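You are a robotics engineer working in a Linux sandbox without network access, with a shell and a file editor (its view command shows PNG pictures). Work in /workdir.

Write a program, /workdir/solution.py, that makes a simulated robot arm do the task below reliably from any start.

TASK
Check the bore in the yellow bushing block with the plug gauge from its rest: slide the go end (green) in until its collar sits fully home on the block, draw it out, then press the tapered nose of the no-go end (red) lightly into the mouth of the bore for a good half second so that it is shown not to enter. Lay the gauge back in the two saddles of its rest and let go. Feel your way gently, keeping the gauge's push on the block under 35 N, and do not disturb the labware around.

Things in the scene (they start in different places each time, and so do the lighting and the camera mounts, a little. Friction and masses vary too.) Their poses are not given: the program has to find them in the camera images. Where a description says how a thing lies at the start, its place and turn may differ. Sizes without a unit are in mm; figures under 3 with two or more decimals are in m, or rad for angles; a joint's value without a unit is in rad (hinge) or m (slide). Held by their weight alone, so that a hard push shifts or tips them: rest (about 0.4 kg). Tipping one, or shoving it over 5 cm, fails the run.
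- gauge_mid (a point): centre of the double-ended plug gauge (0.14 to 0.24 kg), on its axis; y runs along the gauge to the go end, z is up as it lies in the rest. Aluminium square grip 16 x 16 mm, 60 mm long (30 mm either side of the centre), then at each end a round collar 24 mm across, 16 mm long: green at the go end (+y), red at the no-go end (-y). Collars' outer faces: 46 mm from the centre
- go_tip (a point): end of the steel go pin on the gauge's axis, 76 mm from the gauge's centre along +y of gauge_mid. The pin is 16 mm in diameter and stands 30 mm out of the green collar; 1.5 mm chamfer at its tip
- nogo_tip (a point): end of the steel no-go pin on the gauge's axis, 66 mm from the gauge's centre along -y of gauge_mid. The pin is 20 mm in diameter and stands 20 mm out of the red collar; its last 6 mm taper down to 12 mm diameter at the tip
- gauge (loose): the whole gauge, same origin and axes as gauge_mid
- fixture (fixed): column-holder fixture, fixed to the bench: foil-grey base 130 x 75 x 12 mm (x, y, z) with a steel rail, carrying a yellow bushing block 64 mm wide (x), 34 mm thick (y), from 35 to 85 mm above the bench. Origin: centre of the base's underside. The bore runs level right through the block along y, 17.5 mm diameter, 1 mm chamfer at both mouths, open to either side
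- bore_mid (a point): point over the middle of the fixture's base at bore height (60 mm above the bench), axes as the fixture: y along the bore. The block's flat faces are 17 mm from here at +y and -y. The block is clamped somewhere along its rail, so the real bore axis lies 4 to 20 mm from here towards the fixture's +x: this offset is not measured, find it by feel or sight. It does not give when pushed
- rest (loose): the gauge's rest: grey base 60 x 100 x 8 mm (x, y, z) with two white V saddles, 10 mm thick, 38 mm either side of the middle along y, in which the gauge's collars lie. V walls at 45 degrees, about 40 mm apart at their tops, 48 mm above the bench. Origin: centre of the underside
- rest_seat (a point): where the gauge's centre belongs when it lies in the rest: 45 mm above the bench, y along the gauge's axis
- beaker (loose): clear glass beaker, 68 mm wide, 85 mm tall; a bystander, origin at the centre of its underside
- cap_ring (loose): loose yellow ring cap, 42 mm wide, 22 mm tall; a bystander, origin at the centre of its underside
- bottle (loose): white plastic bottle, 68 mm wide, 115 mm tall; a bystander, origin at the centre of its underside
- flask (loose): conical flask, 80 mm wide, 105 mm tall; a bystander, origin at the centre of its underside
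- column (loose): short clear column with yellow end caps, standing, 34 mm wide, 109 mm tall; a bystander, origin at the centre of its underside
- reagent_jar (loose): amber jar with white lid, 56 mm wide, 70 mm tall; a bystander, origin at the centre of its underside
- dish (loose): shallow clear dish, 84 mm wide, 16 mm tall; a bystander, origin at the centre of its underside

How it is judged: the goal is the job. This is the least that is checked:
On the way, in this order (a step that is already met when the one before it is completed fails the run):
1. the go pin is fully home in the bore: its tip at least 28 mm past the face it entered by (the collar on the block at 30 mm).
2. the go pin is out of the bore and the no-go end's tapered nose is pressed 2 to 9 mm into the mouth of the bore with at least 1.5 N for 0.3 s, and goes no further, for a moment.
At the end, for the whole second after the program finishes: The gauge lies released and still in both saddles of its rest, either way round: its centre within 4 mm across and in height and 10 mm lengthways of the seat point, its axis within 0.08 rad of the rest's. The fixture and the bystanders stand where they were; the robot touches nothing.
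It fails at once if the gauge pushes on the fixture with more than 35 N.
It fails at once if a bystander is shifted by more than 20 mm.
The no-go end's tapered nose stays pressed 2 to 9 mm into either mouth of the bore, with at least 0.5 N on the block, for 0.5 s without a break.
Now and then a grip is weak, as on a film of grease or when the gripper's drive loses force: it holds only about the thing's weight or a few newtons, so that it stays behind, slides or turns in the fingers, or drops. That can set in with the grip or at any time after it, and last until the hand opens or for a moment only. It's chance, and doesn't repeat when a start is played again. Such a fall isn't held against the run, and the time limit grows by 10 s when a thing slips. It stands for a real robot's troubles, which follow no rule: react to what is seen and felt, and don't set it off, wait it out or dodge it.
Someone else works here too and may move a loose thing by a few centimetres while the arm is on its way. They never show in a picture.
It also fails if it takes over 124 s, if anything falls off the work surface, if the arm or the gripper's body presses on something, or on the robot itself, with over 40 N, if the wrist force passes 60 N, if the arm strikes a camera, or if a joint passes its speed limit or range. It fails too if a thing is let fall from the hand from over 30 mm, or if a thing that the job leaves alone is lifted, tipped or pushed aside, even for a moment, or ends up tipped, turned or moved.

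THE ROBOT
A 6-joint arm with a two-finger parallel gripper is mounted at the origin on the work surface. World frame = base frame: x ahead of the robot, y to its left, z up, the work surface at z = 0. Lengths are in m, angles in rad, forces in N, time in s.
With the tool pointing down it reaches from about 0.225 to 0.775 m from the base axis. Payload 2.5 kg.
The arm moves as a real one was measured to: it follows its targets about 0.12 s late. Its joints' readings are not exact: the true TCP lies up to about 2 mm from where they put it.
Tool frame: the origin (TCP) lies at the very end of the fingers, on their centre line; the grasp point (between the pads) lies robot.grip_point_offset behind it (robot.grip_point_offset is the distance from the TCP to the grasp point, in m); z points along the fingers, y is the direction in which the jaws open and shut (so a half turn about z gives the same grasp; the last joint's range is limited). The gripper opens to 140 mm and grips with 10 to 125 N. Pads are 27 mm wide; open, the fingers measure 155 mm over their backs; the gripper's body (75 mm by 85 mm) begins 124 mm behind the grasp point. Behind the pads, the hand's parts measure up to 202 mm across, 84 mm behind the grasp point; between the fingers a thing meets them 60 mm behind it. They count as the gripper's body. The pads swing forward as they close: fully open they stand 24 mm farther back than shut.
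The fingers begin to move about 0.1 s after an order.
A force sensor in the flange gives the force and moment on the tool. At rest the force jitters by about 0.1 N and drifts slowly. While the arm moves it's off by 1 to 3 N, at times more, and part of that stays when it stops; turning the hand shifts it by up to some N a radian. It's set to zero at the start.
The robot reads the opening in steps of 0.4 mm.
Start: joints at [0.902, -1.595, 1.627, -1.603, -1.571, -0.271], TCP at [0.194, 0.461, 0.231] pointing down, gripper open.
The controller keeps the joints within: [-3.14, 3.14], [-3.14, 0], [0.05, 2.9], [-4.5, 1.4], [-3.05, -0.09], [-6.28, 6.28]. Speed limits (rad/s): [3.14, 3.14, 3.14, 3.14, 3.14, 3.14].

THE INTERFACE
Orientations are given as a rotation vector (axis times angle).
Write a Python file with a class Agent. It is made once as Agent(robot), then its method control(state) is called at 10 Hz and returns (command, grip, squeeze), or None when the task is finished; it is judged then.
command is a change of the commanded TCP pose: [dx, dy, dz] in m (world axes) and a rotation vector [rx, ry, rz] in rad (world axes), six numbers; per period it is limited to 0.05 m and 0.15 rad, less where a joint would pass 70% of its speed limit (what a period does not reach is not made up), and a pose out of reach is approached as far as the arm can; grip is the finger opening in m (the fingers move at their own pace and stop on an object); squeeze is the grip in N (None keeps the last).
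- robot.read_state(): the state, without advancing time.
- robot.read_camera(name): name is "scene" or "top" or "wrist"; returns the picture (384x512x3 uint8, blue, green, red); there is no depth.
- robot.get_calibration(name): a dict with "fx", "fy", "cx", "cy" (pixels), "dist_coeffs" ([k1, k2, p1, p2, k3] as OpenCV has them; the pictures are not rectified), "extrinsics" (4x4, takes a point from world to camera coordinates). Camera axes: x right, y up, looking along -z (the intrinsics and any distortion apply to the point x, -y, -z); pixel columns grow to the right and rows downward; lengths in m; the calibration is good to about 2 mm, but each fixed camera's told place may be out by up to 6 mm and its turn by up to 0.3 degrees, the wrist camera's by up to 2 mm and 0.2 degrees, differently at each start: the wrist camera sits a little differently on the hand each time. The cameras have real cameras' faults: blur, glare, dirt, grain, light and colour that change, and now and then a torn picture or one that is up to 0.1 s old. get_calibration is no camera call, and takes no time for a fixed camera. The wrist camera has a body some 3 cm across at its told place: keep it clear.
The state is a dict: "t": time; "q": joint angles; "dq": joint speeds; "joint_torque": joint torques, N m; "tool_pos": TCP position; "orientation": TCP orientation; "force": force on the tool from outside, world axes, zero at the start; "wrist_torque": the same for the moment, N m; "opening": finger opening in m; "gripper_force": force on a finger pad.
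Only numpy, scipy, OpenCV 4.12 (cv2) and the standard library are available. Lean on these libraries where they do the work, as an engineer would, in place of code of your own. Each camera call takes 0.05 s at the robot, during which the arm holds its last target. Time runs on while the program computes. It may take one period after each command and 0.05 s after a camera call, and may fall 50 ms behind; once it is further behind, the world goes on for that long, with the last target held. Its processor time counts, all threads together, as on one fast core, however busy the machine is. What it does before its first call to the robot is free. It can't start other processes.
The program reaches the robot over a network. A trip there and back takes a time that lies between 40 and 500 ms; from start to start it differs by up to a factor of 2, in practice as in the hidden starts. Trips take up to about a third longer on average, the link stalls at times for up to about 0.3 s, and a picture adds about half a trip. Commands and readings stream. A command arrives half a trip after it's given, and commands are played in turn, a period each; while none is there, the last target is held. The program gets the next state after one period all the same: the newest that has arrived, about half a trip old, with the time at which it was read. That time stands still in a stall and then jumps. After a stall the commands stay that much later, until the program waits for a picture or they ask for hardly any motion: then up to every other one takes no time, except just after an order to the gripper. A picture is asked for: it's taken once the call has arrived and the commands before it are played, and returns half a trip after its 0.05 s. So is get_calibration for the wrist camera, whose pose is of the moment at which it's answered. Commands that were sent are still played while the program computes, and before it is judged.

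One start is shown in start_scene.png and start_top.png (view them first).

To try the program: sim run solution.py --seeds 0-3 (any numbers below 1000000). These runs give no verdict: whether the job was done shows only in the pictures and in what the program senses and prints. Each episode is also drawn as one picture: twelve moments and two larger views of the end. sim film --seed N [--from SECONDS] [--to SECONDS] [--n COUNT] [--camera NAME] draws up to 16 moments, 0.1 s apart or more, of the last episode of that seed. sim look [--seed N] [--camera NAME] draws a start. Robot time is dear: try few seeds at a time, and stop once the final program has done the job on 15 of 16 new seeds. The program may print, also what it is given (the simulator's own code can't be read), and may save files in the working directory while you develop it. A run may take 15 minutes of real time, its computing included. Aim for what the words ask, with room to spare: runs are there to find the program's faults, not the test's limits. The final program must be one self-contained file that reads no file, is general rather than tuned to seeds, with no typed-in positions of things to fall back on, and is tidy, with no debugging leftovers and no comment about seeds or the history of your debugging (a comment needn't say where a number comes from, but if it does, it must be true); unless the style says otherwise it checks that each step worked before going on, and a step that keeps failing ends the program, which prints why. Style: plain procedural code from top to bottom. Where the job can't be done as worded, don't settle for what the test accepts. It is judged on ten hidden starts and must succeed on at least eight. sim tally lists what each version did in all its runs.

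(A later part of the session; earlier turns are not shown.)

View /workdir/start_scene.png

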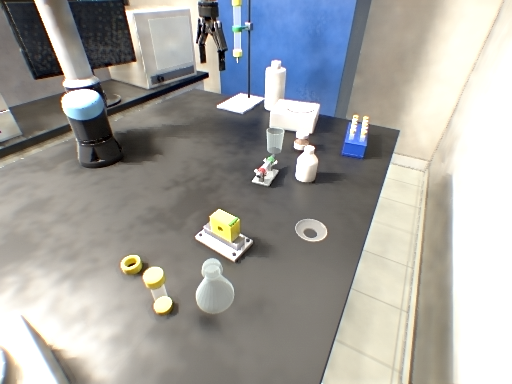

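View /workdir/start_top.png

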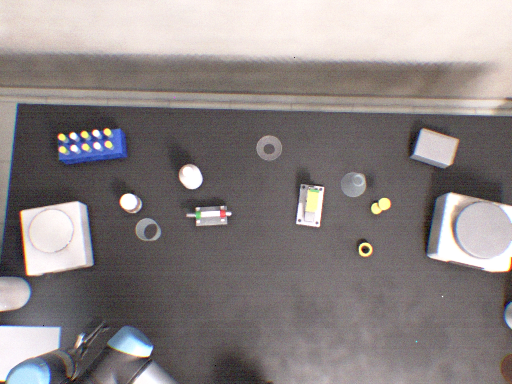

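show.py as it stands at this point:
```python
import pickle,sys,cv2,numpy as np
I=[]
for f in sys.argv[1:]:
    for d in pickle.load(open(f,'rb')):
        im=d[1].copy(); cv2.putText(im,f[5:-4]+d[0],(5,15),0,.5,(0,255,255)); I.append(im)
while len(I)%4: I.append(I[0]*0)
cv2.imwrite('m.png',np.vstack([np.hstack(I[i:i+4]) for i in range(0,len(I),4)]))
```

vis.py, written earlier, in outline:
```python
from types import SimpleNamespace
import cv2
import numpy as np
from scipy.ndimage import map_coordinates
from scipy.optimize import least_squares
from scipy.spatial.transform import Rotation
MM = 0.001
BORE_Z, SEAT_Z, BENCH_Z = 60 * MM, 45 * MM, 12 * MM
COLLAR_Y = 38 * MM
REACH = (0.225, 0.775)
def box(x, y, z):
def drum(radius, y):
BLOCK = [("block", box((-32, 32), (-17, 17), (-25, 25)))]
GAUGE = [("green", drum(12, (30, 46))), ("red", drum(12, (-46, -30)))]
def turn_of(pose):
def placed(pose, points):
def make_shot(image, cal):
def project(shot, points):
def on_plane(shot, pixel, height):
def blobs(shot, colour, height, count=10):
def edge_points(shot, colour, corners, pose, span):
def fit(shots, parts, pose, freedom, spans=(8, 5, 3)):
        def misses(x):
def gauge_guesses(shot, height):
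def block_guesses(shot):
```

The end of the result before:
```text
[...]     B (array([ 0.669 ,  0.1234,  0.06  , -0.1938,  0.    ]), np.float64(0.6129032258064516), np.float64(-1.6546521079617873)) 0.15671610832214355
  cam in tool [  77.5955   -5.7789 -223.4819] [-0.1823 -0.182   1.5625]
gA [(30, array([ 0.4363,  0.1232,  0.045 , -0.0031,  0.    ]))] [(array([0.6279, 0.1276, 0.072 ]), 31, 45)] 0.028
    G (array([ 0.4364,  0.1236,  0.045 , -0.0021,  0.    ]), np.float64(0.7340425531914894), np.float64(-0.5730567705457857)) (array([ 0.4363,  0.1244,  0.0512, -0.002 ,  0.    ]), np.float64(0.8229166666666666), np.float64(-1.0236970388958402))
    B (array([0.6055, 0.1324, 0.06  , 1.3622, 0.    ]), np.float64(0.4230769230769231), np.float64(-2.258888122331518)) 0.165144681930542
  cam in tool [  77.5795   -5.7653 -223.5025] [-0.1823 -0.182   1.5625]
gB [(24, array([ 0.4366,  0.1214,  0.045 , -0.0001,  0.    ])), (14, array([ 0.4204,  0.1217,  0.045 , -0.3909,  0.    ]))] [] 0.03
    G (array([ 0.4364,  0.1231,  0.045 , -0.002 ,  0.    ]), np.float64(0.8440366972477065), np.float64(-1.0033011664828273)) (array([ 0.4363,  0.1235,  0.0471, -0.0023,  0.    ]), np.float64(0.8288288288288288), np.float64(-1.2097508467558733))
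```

```bash
cd /workdir; cat vis.py > probe2.py; cat >> probe2.py <<'E'
import pickle,os
np.set_printoptions(precision=4,suppress=True,linewidth=200)
Rot=Rotation
def down(yaw): return Rot.from_euler('z',yaw+np.pi/2)*Rot.from_euler('x',np.pi)
class Agent:
    def __init__(s,robot):
        s.r=robot; s.st=robot.read_state(); s.p=s.st['tool_pos'].copy(); s.R=Rot.from_rotvec(s.st['orientation']); s.g=s.run(); s.d=[]; s.grip=.045; s.log=[]
    def control(s,st):
        s.st=st; s.log.append((st,s.p.copy()))
        return next(s.g,None)
    def wait(s,n):
        for i in range(n): yield np.zeros(6),s.grip,60
    def move(s,p,R,v=.3,w=3):
        p0,R0=s.p,s.R; rv=(R*R0.inv()).as_rotvec(); n=int(max(np.linalg.norm(p-p0)/v*15,np.linalg.norm(rv)/.14*1.5,4))
        for i in range(1,n+1):
            a=i/n;a=a*a*(3-2*a); pn=p0+a*(p-p0); Rn=Rot.from_rotvec(a*rv)*R0
            c=np.r_[pn-s.p,(Rn*s.R.inv()).as_rotvec()]; s.p,s.R=pn,Rn
            yield c,s.grip,60
        yield from s.wait(w)
    def step(s,d):
        s.p=s.p+d
        yield np.r_[d,0,0,0],s.grip,60
    def snap(s,c,tag):
        im=s.r.read_camera(c); st0=s.r.read_state(); cal=s.r.get_calibration(c); st=s.r.read_state()
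        s.d.append((tag,im,cal,st)); print(tag,st['t'],(st0['tool_pos']-s.p)*1e3,st['force'],st['opening']); return make_shot(im,cal)
    def run(s):
        sh=s.snap('scene','scene'); g=gauge_guesses(sh,SEAT_Z)[0][1]; b=[b for b in block_guesses(sh) if b.peak>50][0].centre
        ms=[]
        for yaw in (-np.pi/2,0):
            R=down(yaw); p=np.r_[b[:2],.16]-R.apply([.06,0,0])
            yield from s.move(p,R); sh=s.snap('wrist','blk')
            c=min(block_guesses(sh),key=lambda c:np.linalg.norm(c.centre-b))
            f=fit([sh],BLOCK,block_pose(sh,c),[.01,.01,0,.2,0]); print(f); ms.append((R.as_matrix()[:2,:2],f[0]))
        e=np.linalg.solve(ms[0][0]-ms[1][0],(ms[0][1]-ms[1][1])[:2]); print('cam err',e*1e3)
        B=ms[1][1].copy(); B[:2]-=ms[1][0]@e
        for z in (.14,.08):
            R=down(g[3]); yield from s.move(np.r_[g[:2],z]-R.apply([.03*(z>.1),0,0]),R); sh=s.snap('wrist','g')
            f=fit([sh],GAUGE,gauge_guesses(sh,SEAT_Z)[0][1],[.01,.01,0,.2,0]); g=f[0]; g[:2]-=R.as_matrix()[:2,:2]@e; print(f)
        R=down(g[3]); yield from s.move(g[:3]-[0,0,.0115],R,.1,1)
        s.grip=0; yield from s.wait(10); s.snap('wrist','held0')
        yield from s.move(np.r_[g[:2],.14],R,.2); s.snap('wrist','held1')
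        yield from s.move(np.r_[g[:2],.14]+R.apply([-.03,.07,0]),R,.2); s.snap('wrist','rest1')
        yield from s.move(np.r_[g[:2],.14]+R.apply([-.11,.0,0]),R,.2); s.snap('wrist','rest2')
        R=down(B[3]); u=R.apply([1,0,0]); face=B[:3]-.017*u-[0,0,.0115]
        p=face-.084*u; yield from s.move(np.r_[p[:2],.14],R,.2,0); yield from s.move(p,R,.15); s.snap('wrist','stand')
        f0=s.st['force']
        def pr(): print('  %.2f cmd %.2f act %.2f'%(s.st['t'],(s.p-face)@u*1e3+76,(s.st['tool_pos']-face)@u*1e3+76),R.inv().apply(s.st['force']-f0).round(1),R.inv().apply(s.st['wrist_torque']).round(2))
        for i in range(200):
            d=(s.p-face)@u+.076
            yield from s.step(u*(.0005 if d<.004 else .001 if d<.026 else .0002)); pr()
            if -(s.st['force']-f0)@u>6 or d>.034: break
        for i in range(8): yield from s.wait(1); pr()
        s.snap('wrist','home')
        for i in range(6): yield from s.step(-u*.0002); pr()
        yield from s.move(p,R,.05); 
        yield from s.move(np.r_[p[:2],.14],R,.2,0); R=down(B[3]-np.pi+1e-3);yield from s.move(np.r_[p[:2],.14],R,.2,0); yield from s.move(p,R,.15); s.snap('wrist','stand2')
        yield from s.move(p+u*.014,R,.05); f0=s.st['force']
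        for i in range(60):
            yield from s.step(u*.0003); pr()
            if -(s.st['force']-f0)@u>4 or (s.p-face)@u+.066>.008: break
        for i in range(8): yield from s.wait(1); pr()
        s.snap('wrist','nogo')
        pickle.dump(s.d,open('data/p2_%d.pkl'%len([f for f in os.listdir('data') if f.startswith('p2_')]),'wb'))
E
sim run probe2.py --seeds 18; python3 show.py data/p2_0.pkl
```

View /workdir/m.png

```text
seed 18: ran (36.79 s)
  peaks (forces smoothed over 0.04 s; joint_speed as a share of its limit): {'wrist_N': 14.73, 'joint_speed': 0.49}
  printed:
    scene 0.3 [ 0.0039 -0.0097  0.0045] [-0.2631 -0.1487 -0.0377] 0.139875
    blk 3.975 [-0.026  -0.0011 -0.0059] [1.2869 0.5855 0.2732] 0.045133
    (array([ 0.6641,  0.1196,  0.06  , -0.2036,  0.    ]), np.float64(0.9256198347107438), np.float64(0.16838771170228384))
    blk 6.5833 [ 0.0137 -0.0239 -0.0072] [-0.5232 -0.8749 -0.0812] 0.045133
    (array([ 0.6656,  0.1198,  0.06  , -0.2017,  0.    ]), np.float64(0.9919354838709677), np.float64(0.08122697665372357))
    cam err [-0.679   0.8782]
    g 8.7333 [-0.0028 -0.0148 -0.0175] [ 0.5276 -0.6929  0.0903] 0.045133
    (array([ 0.4355,  0.1244,  0.045 , -0.0076,  0.    ]), np.float64(0.8387096774193549), np.float64(-0.6252289032254463))
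    g 10.1 [-0.0233 -0.0049 -0.0088] [-0.3621 -0.8928  0.665 ] 0.045133
    (array([ 0.4356,  0.1239,  0.045 , -0.0047,  0.    ]), np.float64(0.8230088495575221), np.float64(-1.1145083140048129))
    held0 12.425 [ 0.1642 -0.0185  0.2338] [-1.7055 -1.017   5.5457] 0.013055
    held1 14.0833 [-0.088  -0.0065 -0.1268] [-0.1961 -1.4383 -1.5973] 0.011936
    rest1 15.5333 [-0.1093 -0.0065 -0.1442] [-0.8303 -1.1803 -1.2543] 0.011936
    rest2 17.15 [-0.0968  0.0425 -0.1206] [ 0.4226 -1.0338 -1.3619] 0.011936
    stand 20.5 [-0.1287  0.01   -0.1878] [ 0.51   -0.5416 -1.4033] 0.011936
      20.62 cmd -7.50 act -7.99 [ 0.3  0.7 -0.5] [-0.01 -0.01 -0.03]
      20.71 cmd -7.00 act -8.00 [ 0.4  0.6 -0.8] [ 0.   -0.01 -0.03]
      20.82 cmd -6.50 act -7.98 [ 0.4  0.8 -0.5] [-0.01 -0.01 -0.03]
      20.93 cmd -6.00 act -7.66 [ 0.5  0.5 -0.7] [-0.01 -0.01 -0.03]
      21.02 cmd -5.50 act -7.23 [0.2 0.4 0.1] [-0.02 -0.   -0.03]
      21.12 cmd -5.00 act -6.78 [ 0.1  0.7 -0. ] [-0.02  0.   -0.02]
      21.22 cmd -4.50 act -6.29 [-0.2  0.2  0.2] [-0.01  0.   -0.04]
      21.33 cmd -4.00 act -5.71 [ 0.2  0.5 -0.6] [-0.   -0.01 -0.03]
      21.43 cmd -3.50 act -5.27 [-0.1  0.6 -0.3] [-0.02 -0.01 -0.03]
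      21.48 cmd -3.00 act -5.00 [-0.3  0.3 -0.3] [-0.01 -0.01 -0.02]
      21.60 cmd -2.50 act -4.39 [ 0.1  0.2 -0.2] [-0.01 -0.   -0.03]
      21.72 cmd -2.00 act -3.83 [-0.   0.1 -0.6] [-0.01 -0.01 -0.03]
      21.82 cmd -1.50 act -3.28 [ 0.4  0.5 -0.9] [ 0.   -0.01 -0.03]
      21.93 cmd -1.00 act -2.74 [ 0.3  0.2 -0.4] [-0.02 -0.01 -0.02]
      22.03 cmd -0.50 act -2.25 [-0.2  0.1  0. ] [-0.01 -0.   -0.03]
      22.11 cmd -0.00 act -1.85 [-0.1  0.2 -0.1] [-0.01 -0.   -0.03]
      22.20 cmd 0.50 act -1.41 [-0.3  0.5 -0.2] [-0.02  0.   -0.03]
      22.31 cmd 1.00 act -0.91 [-1.2  0.2 -0.2] [-0.   -0.33 -0.03]
      22.38 cmd 1.50 act -0.81 [-2.8 -0.2 -0.4] [ 0.11 -0.9  -0.06]
      22.52 cmd 2.00 act -0.64 [-6.5 -0.4 -1. ] [ 0.27 -2.04 -0.1 ]
      22.62 cmd 2.00 act -0.55 [-8.8 -0.9 -1.5] [ 0.38 -2.78 -0.13]
      22.69 cmd 2.00 act -0.44 [-10.7  -1.2  -1.7] [ 0.47 -3.38 -0.15]
      22.82 cmd 2.00 act -0.32 [-13.5  -1.8  -2.3] [ 0.64 -4.4  -0.19]
      22.92 cmd 2.00 act -0.28 [-14.5  -1.7  -2.7] [ 0.71 -4.71 -0.2 ]
      23.03 cmd 2.00 act -0.29 [-14.9  -1.9  -2.6] [ 0.72 -4.74 -0.2 ]
      23.12 cmd 2.00 act -0.29 [-14.8  -1.8  -2.6] [ 0.73 -4.75 -0.2 ]
      23.23 cmd 2.00 act -0.26 [-14.8  -2.   -2.7] [ 0.73 -4.74 -0.2 ]
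      23.33 cmd 2.00 act -0.29 [-14.8  -1.7  -2.3] [ 0.72 -4.75 -0.2 ]
    home 23.9333 [-0.471  -2.2368 -0.0877] [ -4.9167 -15.1268   0.8684] 0.011936
      24.04 cmd 1.80 act -0.29 [-14.7  -1.9  -2.6] [ 0.73 -4.75 -0.2 ]
      24.12 cmd 1.60 act -0.27 [-14.7  -2.   -2.7] [ 0.73 -4.75 -0.2 ]
      24.23 cmd 1.40 act -0.29 [-14.9  -1.8  -2.6] [ 0.73 -4.73 -0.2 ]
      24.32 cmd 1.20 act -0.39 [-14.4  -1.9  -2.9] [ 0.69 -4.63 -0.2 ]
      24.42 cmd 1.00 act -0.41 [-14.   -1.4  -2.7] [ 0.62 -4.45 -0.18]
      24.53 cmd 0.80 act -0.46 [-12.8  -1.5  -2.3] [ 0.54 -4.09 -0.16]
    stand2 30.9917 [-0.1394  0.0224 -0.1976] [ 3.7456 -1.6084 -1.5308] 0.011936
      31.80 cmd 6.30 act 5.50 [0.3 0.4 0.6] [ 0.01 -0.04  0.11]
      31.91 cmd 6.60 act 5.91 [0.2 0.4 0.3] [ 0.01 -0.    0.1 ]
      31.93 cmd 6.90 act 5.97 [0.2 0.4 0.6] [ 0.01 -0.01  0.1 ]
      32.11 cmd 7.20 act 6.08 [0.2 0.3 0.5] [ 0.02 -0.    0.1 ]
      32.20 cmd 7.50 act 6.34 [-0.1  0.2  0.4] [ 0.02 -0.    0.11]
      32.30 cmd 7.80 act 6.60 [-0.1  0.6  0.3] [ 0.02 -0.    0.1 ]
      32.39 cmd 8.10 act 6.81 [-0.2  0.1  0.5] [0.02 0.   0.09]
      32.49 cmd 8.40 act 7.13 [-0.   0.6  0.6] [ 0.01 -0.    0.09]
      32.55 cmd 8.70 act 7.32 [-0.2  0.5  0.7] [0.01 0.   0.1 ]
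      32.67 cmd 9.00 act 7.71 [-0.2  0.4  0.4] [ 0.01 -0.    0.09]
      32.76 cmd 9.30 act 7.95 [-0.5  0.3  0.5] [ 0.02 -0.    0.09]
      32.91 cmd 9.60 act 8.40 [-0.2  0.6  0.6] [ 0.02 -0.    0.09]
      33.01 cmd 9.90 act 8.69 [-0.1  0.4  0.5] [ 0.02 -0.01  0.09]
      33.08 cmd 10.20 act 8.89 [-0.2  0.4  0.5] [ 0.02 -0.01  0.1 ]
      33.17 cmd 10.50 act 9.17 [-0.3  0.3  0.2] [ 0.02 -0.01  0.1 ]
      33.31 cmd 10.80 act 9.57 [0.1 0.4 0.2] [ 0.02 -0.    0.11]
      33.38 cmd 11.10 act 9.80 [-0.2  0.1  0.2] [ 0.02 -0.01  0.1 ]
      33.49 cmd 11.40 act 10.15 [0.2 0.5 0.4] [ 0.03 -0.01  0.11]
      33.60 cmd 11.70 act 10.48 [ 0.2 -0.1  0.5] [ 0.02 -0.    0.12]
      33.69 cmd 12.00 act 10.67 [ 1.1 -0.1  0.3] [-0.01  0.32  0.11]
      33.76 cmd 12.30 act 10.74 [ 1.9  0.2 -0. ] [-0.06  0.65  0.09]
      33.91 cmd 12.60 act 10.83 [ 4.4  0.8 -0.7] [-0.18  1.36  0.08]
      33.99 cmd 12.60 act 10.90 [ 5.6  0.6 -0.8] [-0.24  1.76  0.06]
      34.09 cmd 12.60 act 10.96 [ 7.2  1.2 -1.2] [-0.31  2.23  0.05]
      34.21 cmd 12.60 act 11.04 [ 8.6  1.4 -1.6] [-0.4   2.79  0.03]
      34.29 cmd 12.60 act 11.09 [ 9.6  1.4 -1.8] [-0.46  3.04  0.02]
      34.40 cmd 12.60 act 11.10 [ 9.9  1.4 -2. ] [-0.47  3.1   0.02]
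      34.51 cmd 12.60 act 11.09 [10.   1.5 -1.6] [-0.48  3.11  0.01]
      34.59 cmd 12.60 act 11.12 [ 9.8  1.6 -2. ] [-0.47  3.1   0.01]
      34.70 cmd 12.60 act 11.12 [ 9.8  1.6 -1.8] [-0.48  3.1   0.01]
    nogo 35.375 [-0.3601 -1.4525 -0.1393] [ -0.044  -10.8938   0.9376] 0.011936
seed 18 drawn, picture: /workdir/pics/film_5_18.png
1 run
```

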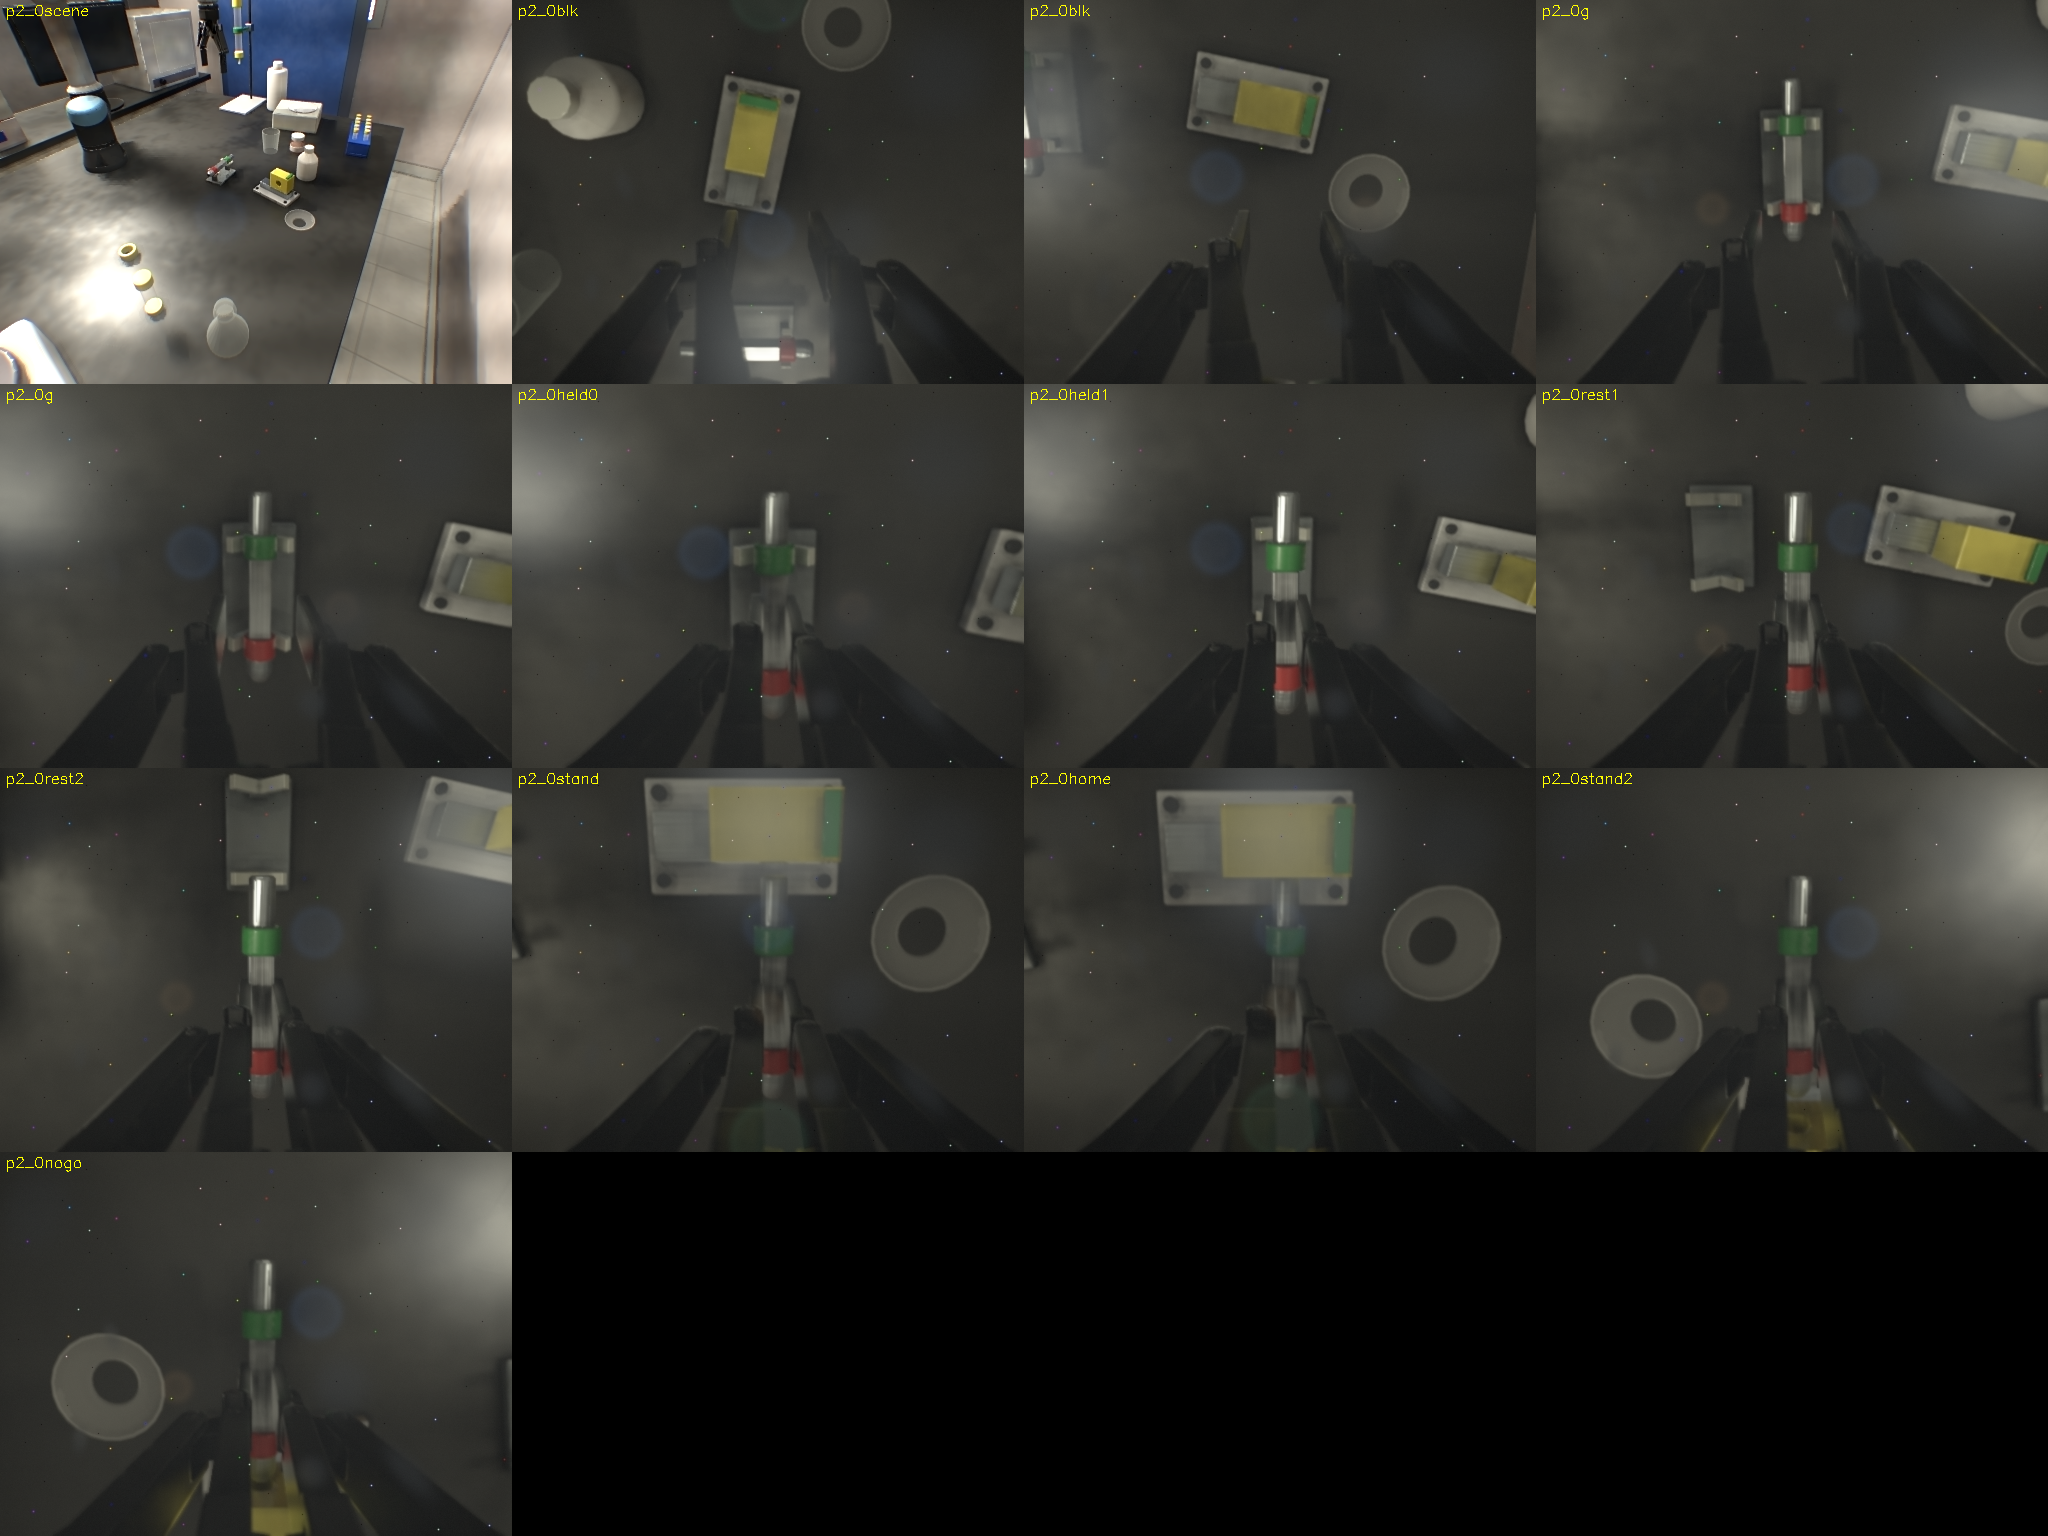

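```bash
cd /workdir; cat > t2.py <<'E'
from vis import *
import pickle,time,sys
np.set_printoptions(precision=2,suppress=True,linewidth=200)
I=[]
for tag,im,cal,st in pickle.load(open(sys.argv[1],'rb'))[4:]:
    s=make_shot(im,cal); R=Rotation.from_rotvec(st['orientation']).as_matrix(); u=R[:,0]
    yaw=np.arctan2(-u[0],u[1]); p0=np.r_[st['tool_pos']+[0,0,.0115],yaw,0]
    if tag=='g': p0[2]=.045
    out=[]
    for fr in ([.01,.01,.01,.01,0],[.01,.01,.01,.01,.3]):
        p,m,b=fit([s],GAUGE,p0,fr); out.append((R.T@(p[:3]-st['tool_pos'])*1e3,(p[3:]-p0[3:])*100,round(m,2),round(b,2)))
    print(tag,st['tool_pos'][2].round(4),*out[0],'|',*out[1],[ (project(s,b[0].centre)[0]) for b in (blobs(s,'green',.05),blobs(s,'red',.05))])
    I.append(cv2.resize(im[90:350,215:315],None,fx=2.3,fy=3,interpolation=cv2.INTER_CUBIC).astype('f4')*2)
cv2.imwrite('m.png',np.hstack(I))
E
python3 t2.py data/p2_0.pkl; sim film --seed 18 --from 11 --to 23.5 --n 12 --camera scene
```

View /workdir/m.png

View /workdir/pics/film_5_18.png

```text
g 0.08 [-0.93  0.96 34.11] [0.23 0.  ] 0.83 -1.11 | [-2.41  1.13 39.23] [ 0.18 -6.33] 0.85 -0.62 [array([260.02, 163.26]), array([259.32, 265.5 ])]
held0 0.0337 [ -0.85   1.21 -12.74] [0.71 0.  ] 0.68 -1.85 | [  0.36   1.26 -16.56] [1.05 3.92] 0.72 -1.78 [array([263.03, 175.35]), array([267.65, 299.4 ])]
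held1 0.1399 [-0.21  0.7  -8.67] [0.1 0. ] 0.69 -1.87 | [  2.49   0.91 -18.87] [1.08 8.06] 0.74 -2.81 [array([259.57, 173.32]), array([262.55, 294.14])]
rest1 0.1399 [-0.18  0.54 -8.5 ] [0.17 0.  ] 0.64 -1.79 | [-2.1   0.47 -1.6 ] [-0.95 -8.14] 0.63 -0.49 [array([500.78, 177.98]), array([262.77, 294.17])]
rest2 0.1399 [-0.23  0.52 -8.68] [0.54 0.  ] 0.61 -1.95 | [-3.38  0.35  3.2 ] [ -2.93 -15.28] 0.65 0.75 [array([259.34, 173.46]), array([263.01, 294.09])]
stand 0.0483 [-0.25  0.65 -7.04] [-0.43  0.  ] 0.57 -1.31 | [-3.22  0.52  2.85] [ -2.71 -12.95] 0.63 0.62 [array([319.32,  54.94]), array([263.4, 293.9])]
home 0.0484 [-0.    0.55 -7.76] [-0.57  0.  ] 0.59 -1.16 | [-3.35  0.45  2.84] [ -2.48 -14.56] 0.64 0.58 [array([318.18,  71.11]), array([263.37, 294.3 ])]
stand2 0.0483 [ 0.    0.82 -8.37] [0.04 0.  ] 0.61 -1.8 | [-2.49  0.76  0.87] [ -2.46 -11.71] 0.69 0.46 [array([261.98, 173.03]), array([263.46, 293.85])]
nogo 0.0484 [ 0.02  1.16 -8.07] [-0.98  0.  ] 0.62 -1.66 | [-1.8   0.81 -1.62] [-1.89 -8.4 ] 0.69 0.12 [array([261.74, 172.77]), array([263.41, 293.76])]
picture: /workdir/pics/part_0_18.png
[ WARN:0@1.498] global loadsave.cpp:1063 imwrite_ Unsupported depth image for selected encoder is fallbacked to CV_8U.
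```

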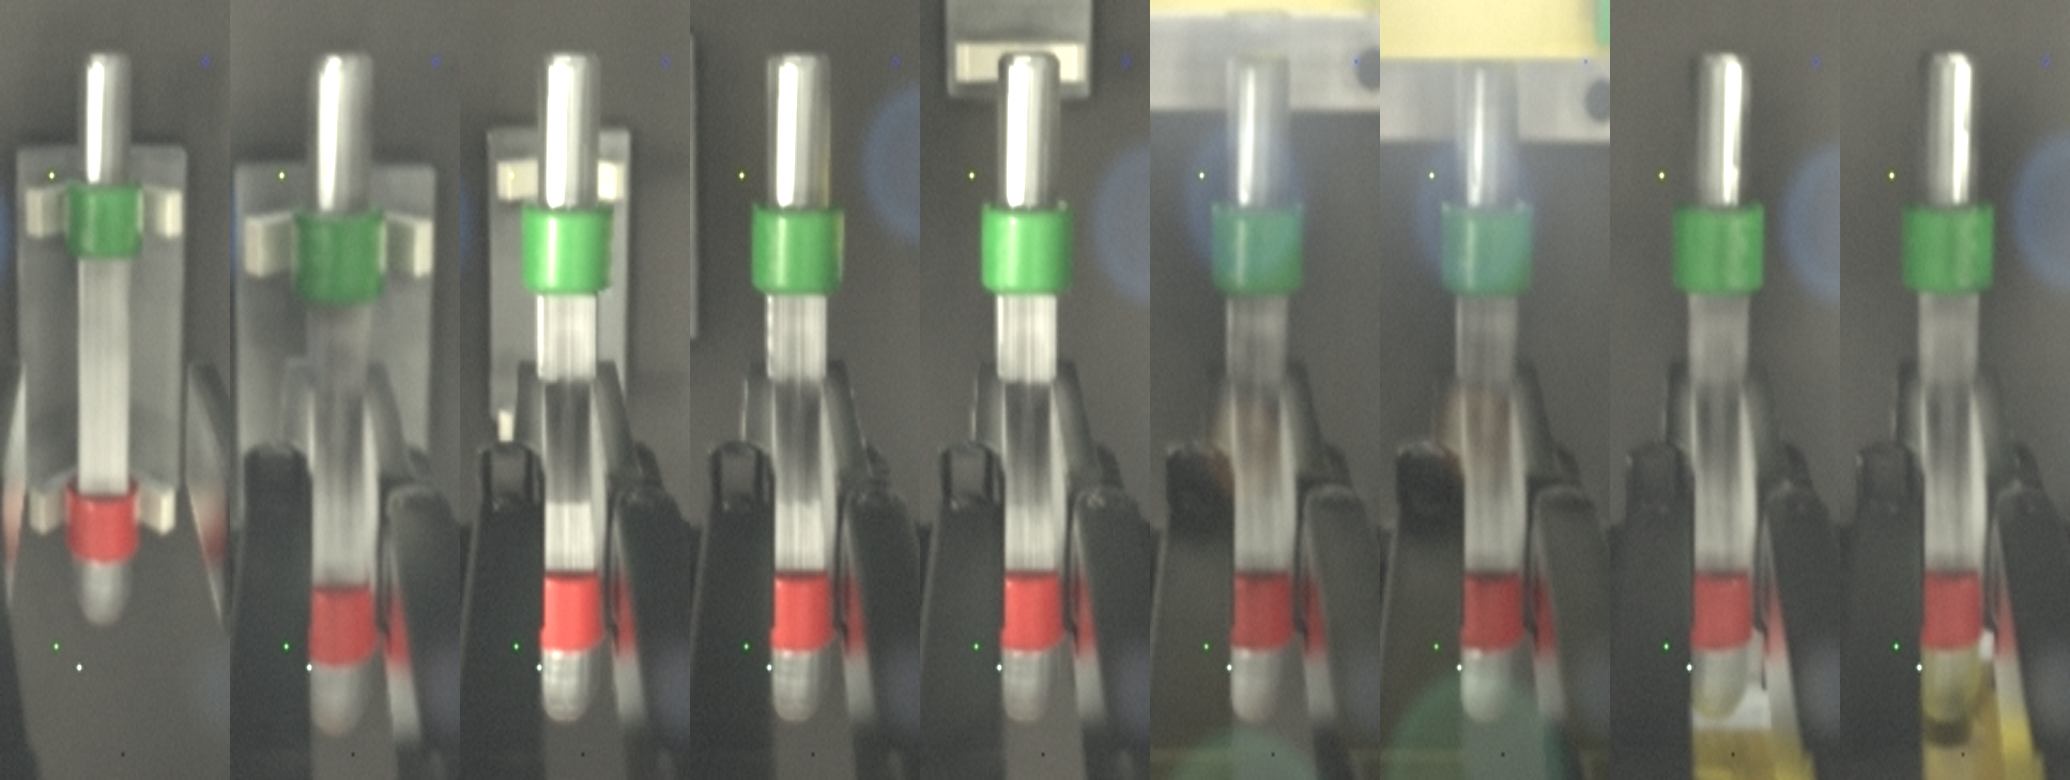

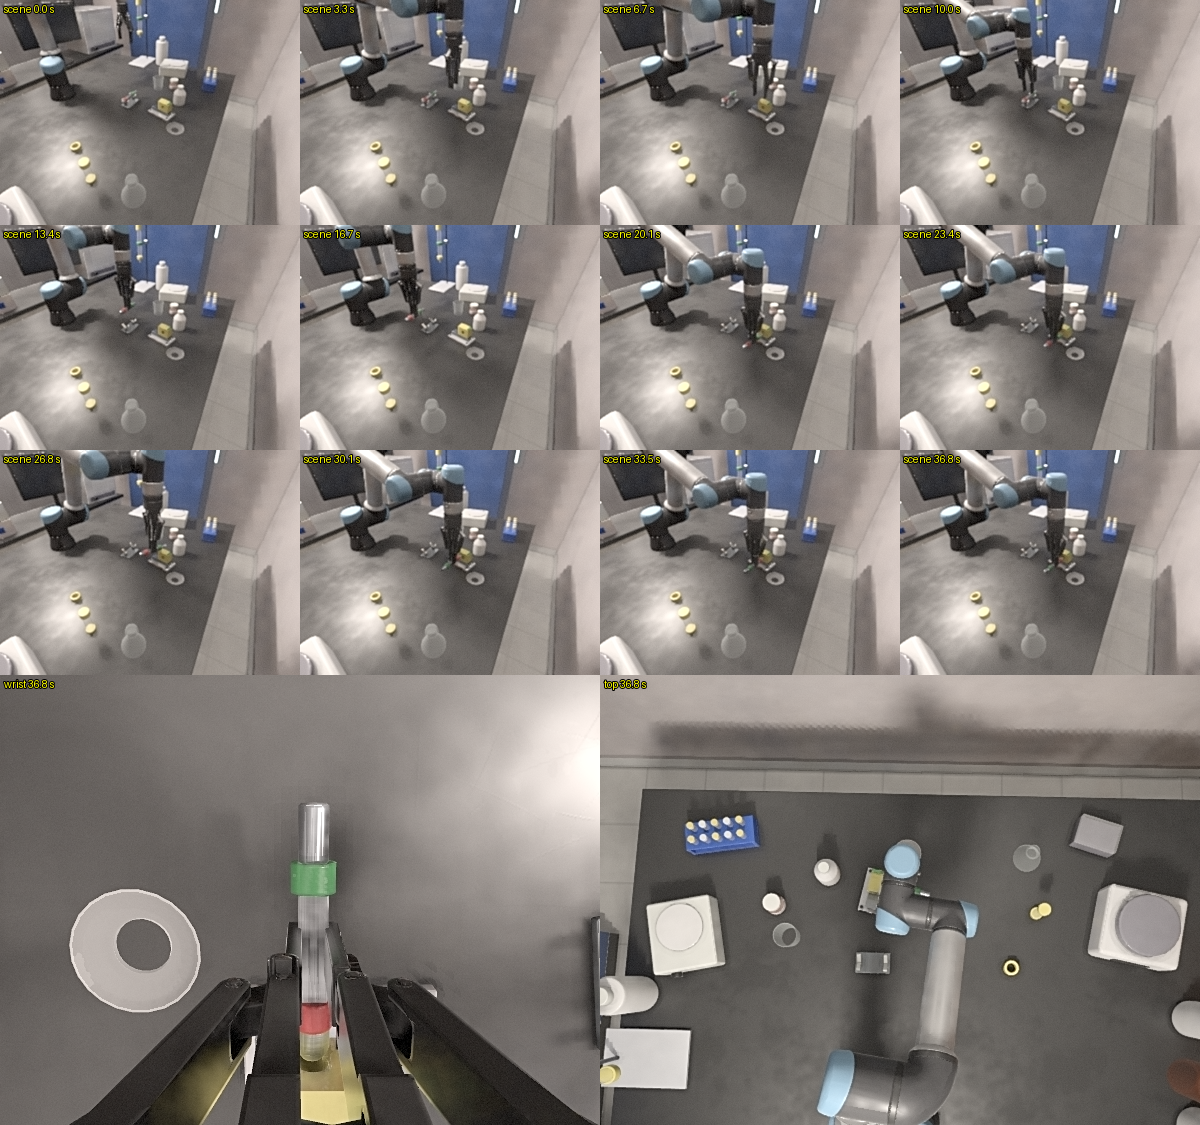

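```bash
cd /workdir; python3 - <<'E'
s=open('probe2.py').read()
s=s.replace("s.grip,60","s.grip,s.sq").replace("s.log=[]","s.log=[]; s.sq=40")
i=s.index("        ms=[]")
s=s[:i]+'''        for z in (.14,.08):
            R=down(g[3]); yield from s.move(np.r_[g[:2],z]-R.apply([.03*(z>.1),0,0]),R); sh=s.snap('wrist','g')
            f=fit([sh],GAUGE,gauge_guesses(sh,SEAT_Z)[0][1],[.01,.01,0,.2,0]); g=f[0]; print(f)
        R=down(g[3])
        def held(tag):
            sh=s.snap('wrist',tag); tp=s.r.read_state()['tool_pos']; p,m,b=fit([sh],GAUGE,np.r_[tp+[0,0,depth],g[3],0],[.01,.01,.01,.01,0]); print('     inhand',R.inv().apply(p[:3]-tp)*1e3,m)
        for depth,s.sq in ((.0188,60),(.0188,25),(.027,50),(.0115,20)):
            print('=====',depth,s.sq)
            yield from s.move(g[:3]-[0,0,depth],R,.1,3); f0=s.st['force']
            s.grip=0
            for i in range(12):
                yield from s.wait(1); print('   ',round(s.st['opening']*1e3,1),round(s.st['gripper_force'],1),(s.st['force']-f0)[2].round(1),end=';')
            held('h0')
            yield from s.move(s.p+[0,0,.02],R,.05); held('h1')
            yield from s.move(s.p-[0,0,.014],R,.05); f0=s.st['force']
            for i in range(40):
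                yield from s.step(np.array([0,0,-.0004])); print('   ',round((s.st['tool_pos'][2]+depth-.045)*1e3,1),(s.st['force']-f0)[2].round(1),end=';')
                if (s.st['force']-f0)[2]>4: break
            yield from s.wait(3); held('h2')
            s.grip=.045; yield from s.wait(8)
        pickle.dump(s.d,open('data/p3.pkl','wb'))
'''
open('probe3.py','w').write(s)
E
sim run probe3.py --seeds 10
```

```text
seed 10: ran (41.39 s, 0.12 s of it while the program computed)
  peaks (forces smoothed over 0.04 s; joint_speed as a share of its limit): {'wrist_N': 26.0, 'joint_speed': 0.28}
  printed:
    scene 0.2667 [-0.0019  0.0136  0.0246] [-0.0618 -0.1252  0.0723] 0.139875
    g 3.6333 [0.0121 0.0012 0.0131] [-0.3621 -0.4288  0.2938] 0.045133
    (array([ 0.5256,  0.1136,  0.045 , -0.0267,  0.    ]), np.float64(0.8279569892473119), np.float64(-0.4587570975631195))
    g 5.1667 [0.0128 0.0031 0.0334] [-0.4007 -1.0856 -0.0109] 0.045133
    (array([ 0.5255,  0.1136,  0.045 , -0.029 ,  0.    ]), np.float64(0.8672566371681416), np.float64(-1.0476092461110498))
    ===== 0.0188 60
        45.1 0.0 0.9;    45.1 0.0 1.1;    45.1 0.0 1.2;    35.1 0.0 1.3;    16.4 4.6 0.4;    13.4 59.7 4.2;    13.4 59.7 4.3;    13.4 59.7 4.3;    13.4 59.7 4.2;    13.4 59.7 4.2;    13.4 59.7 4.3;    13.4 59.7 4.3;h0 8.2333 [0.2215 0.0097 0.2625] [-0.509  -0.3636  3.5638] 0.013428
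         inhand [ -0.3525  -0.772  -19.0188] 0.7342657342657343
    h1 9.8 [-0.1071  0.0037 -0.1223] [-0.2031 -1.3642 -2.8988] 0.014547000000000001
         inhand [ -0.1858  -0.6636 -18.3384] 0.6524822695035462
        6.2 0.1;    6.0 0.6;    5.9 0.7;    5.8 0.7;    5.4 0.7;    5.0 1.0;    4.8 0.9;    4.8 0.9;    3.8 0.5;    3.5 0.8;    3.4 0.8;    3.1 1.0;    2.7 0.9;    2.2 0.6;    1.8 0.4;    1.5 0.6;    1.0 0.9;    0.8 0.8;    0.3 2.5;    0.1 6.4;h2 13.5167 [0.2052 0.0042 0.2899] [-0.805  -0.9934  4.5723] 0.014547000000000001
         inhand [ -0.3853  -0.6581 -21.1067] 0.7412587412587412
    ===== 0.0188 25
        45.1 0.0 -0.0;    45.1 0.0 0.0;    45.1 0.0 -0.0;    41.0 0.0 -0.2;    16.4 0.1 0.0;    14.9 27.4 1.2;    14.9 27.4 1.6;    14.9 27.4 1.5;    14.9 27.4 1.5;    14.9 27.4 1.4;    14.9 27.4 1.4;    14.9 27.4 1.4;h0 16.8917 [ 0.1086 -0.0026  0.1188] [-0.3816 -1.1023  0.9764] 0.014920000000000001
         inhand [ -0.4064  -0.6546 -18.9913] 0.7342657342657343
    h1 18.3417 [-0.1137  0.0186 -0.1265] [-0.1871 -0.9179 -2.2603] 0.014920000000000001
         inhand [ -0.4636  -0.5169 -18.6215] 0.7112676056338029
        6.4 -0.1;    5.9 0.5;    5.9 0.2;    5.7 0.6;    5.4 0.4;    4.9 0.1;    4.6 0.2;    4.1 0.5;    3.7 0.2;    3.3 0.1;    3.1 0.3;    2.8 0.7;    2.1 0.4;    1.8 0.7;    1.4 0.7;    1.1 0.7;    0.6 0.7;    0.3 1.4;    0.1 4.8;h2 21.8917 [ 0.9481 -0.0267  1.3842] [-5.2861 -1.2467 20.2564] 0.014920000000000001
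         inhand [ -0.3809  -0.7143 -19.0221] 0.7342657342657343
    ===== 0.027 50
        45.1 0.0 0.0;    45.1 0.0 0.0;    45.1 0.0 0.1;    41.0 0.0 -0.1;    20.5 0.0 0.1;    14.5 51.8 2.3;    14.5 51.8 2.3;    14.5 51.8 2.0;    14.5 51.8 2.4;    14.5 51.8 2.2;    14.5 51.8 2.5;    14.5 51.8 2.3;h0 25.2417 [ 0.1042 -0.0065  0.1539] [-0.5377 -0.5591  2.4361] 0.014547000000000001
         inhand [ -0.5428  -0.617  -27.2395] 0.7567567567567568
    h1 26.7417 [-0.1217 -0.0081 -0.1132] [ 0.0449 -1.039  -2.3093] 0.014547000000000001
         inhand [ -0.5727  -0.0909 -26.8581] 0.6870748299319728
        6.3 0.0;    5.9 0.2;    5.9 0.3;    5.7 0.2;    5.6 0.1;    5.6 0.1;    4.6 0.7;    4.4 0.6;    4.2 0.4;    3.8 0.5;    3.4 0.3;    3.1 0.0;    2.8 0.2;    2.2 -0.0;    1.9 0.1;    1.5 0.0;    1.2 0.3;    0.7 0.3;    0.3 1.3;    0.2 4.3;h2 30.4833 [ 1.2421 -0.0276  1.73  ] [-6.4165 -1.0092 25.671 ] 0.014547000000000001
         inhand [ -0.546   -0.6856 -27.1242] 0.75
    ===== 0.0115 20
        45.1 0.0 -0.5;    45.1 0.0 -0.7;    45.1 0.0 -0.9;    39.2 0.0 -0.9;    16.4 4.0 0.7;    14.9 23.0 0.7;    14.9 23.0 0.5;    14.9 23.0 0.4;    14.9 23.0 0.6;    14.9 23.0 0.6;    14.9 23.0 0.7;    14.9 23.0 0.4;h0 33.8583 [ 0.1196 -0.0091  0.1206] [-0.0091 -0.6123  0.8377] 0.014920000000000001
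         inhand [ -0.3394  -0.583  -11.8282] 0.7737226277372263
    h1 35.4667 [-0.138   0.0031 -0.1482] [-0.3888 -0.6671 -1.512 ] 0.014920000000000001
         inhand [ -0.309   -0.4549 -11.5306] 0.7956204379562044
        6.2 -0.2;    5.9 0.2;    5.9 0.1;    5.7 0.3;    5.4 0.2;    5.1 0.1;    4.5 0.3;    4.2 0.3;    3.7 0.1;    3.3 0.3;    3.0 0.3;    2.7 0.2;    2.1 -0.0;    1.8 0.1;    1.5 -0.3;    0.9 -0.2;    0.5 -0.0;    0.2 0.8;    0.1 4.0;h2 39.05 [0.9027 0.0001 1.3626] [-5.3427 -0.6996 19.9538] 0.014920000000000001
         inhand [ -0.2593  -0.6533 -12.0709] 0.7591240875912408
seed 10 drawn, picture: /workdir/pics/film_6_10.png
1 run
```

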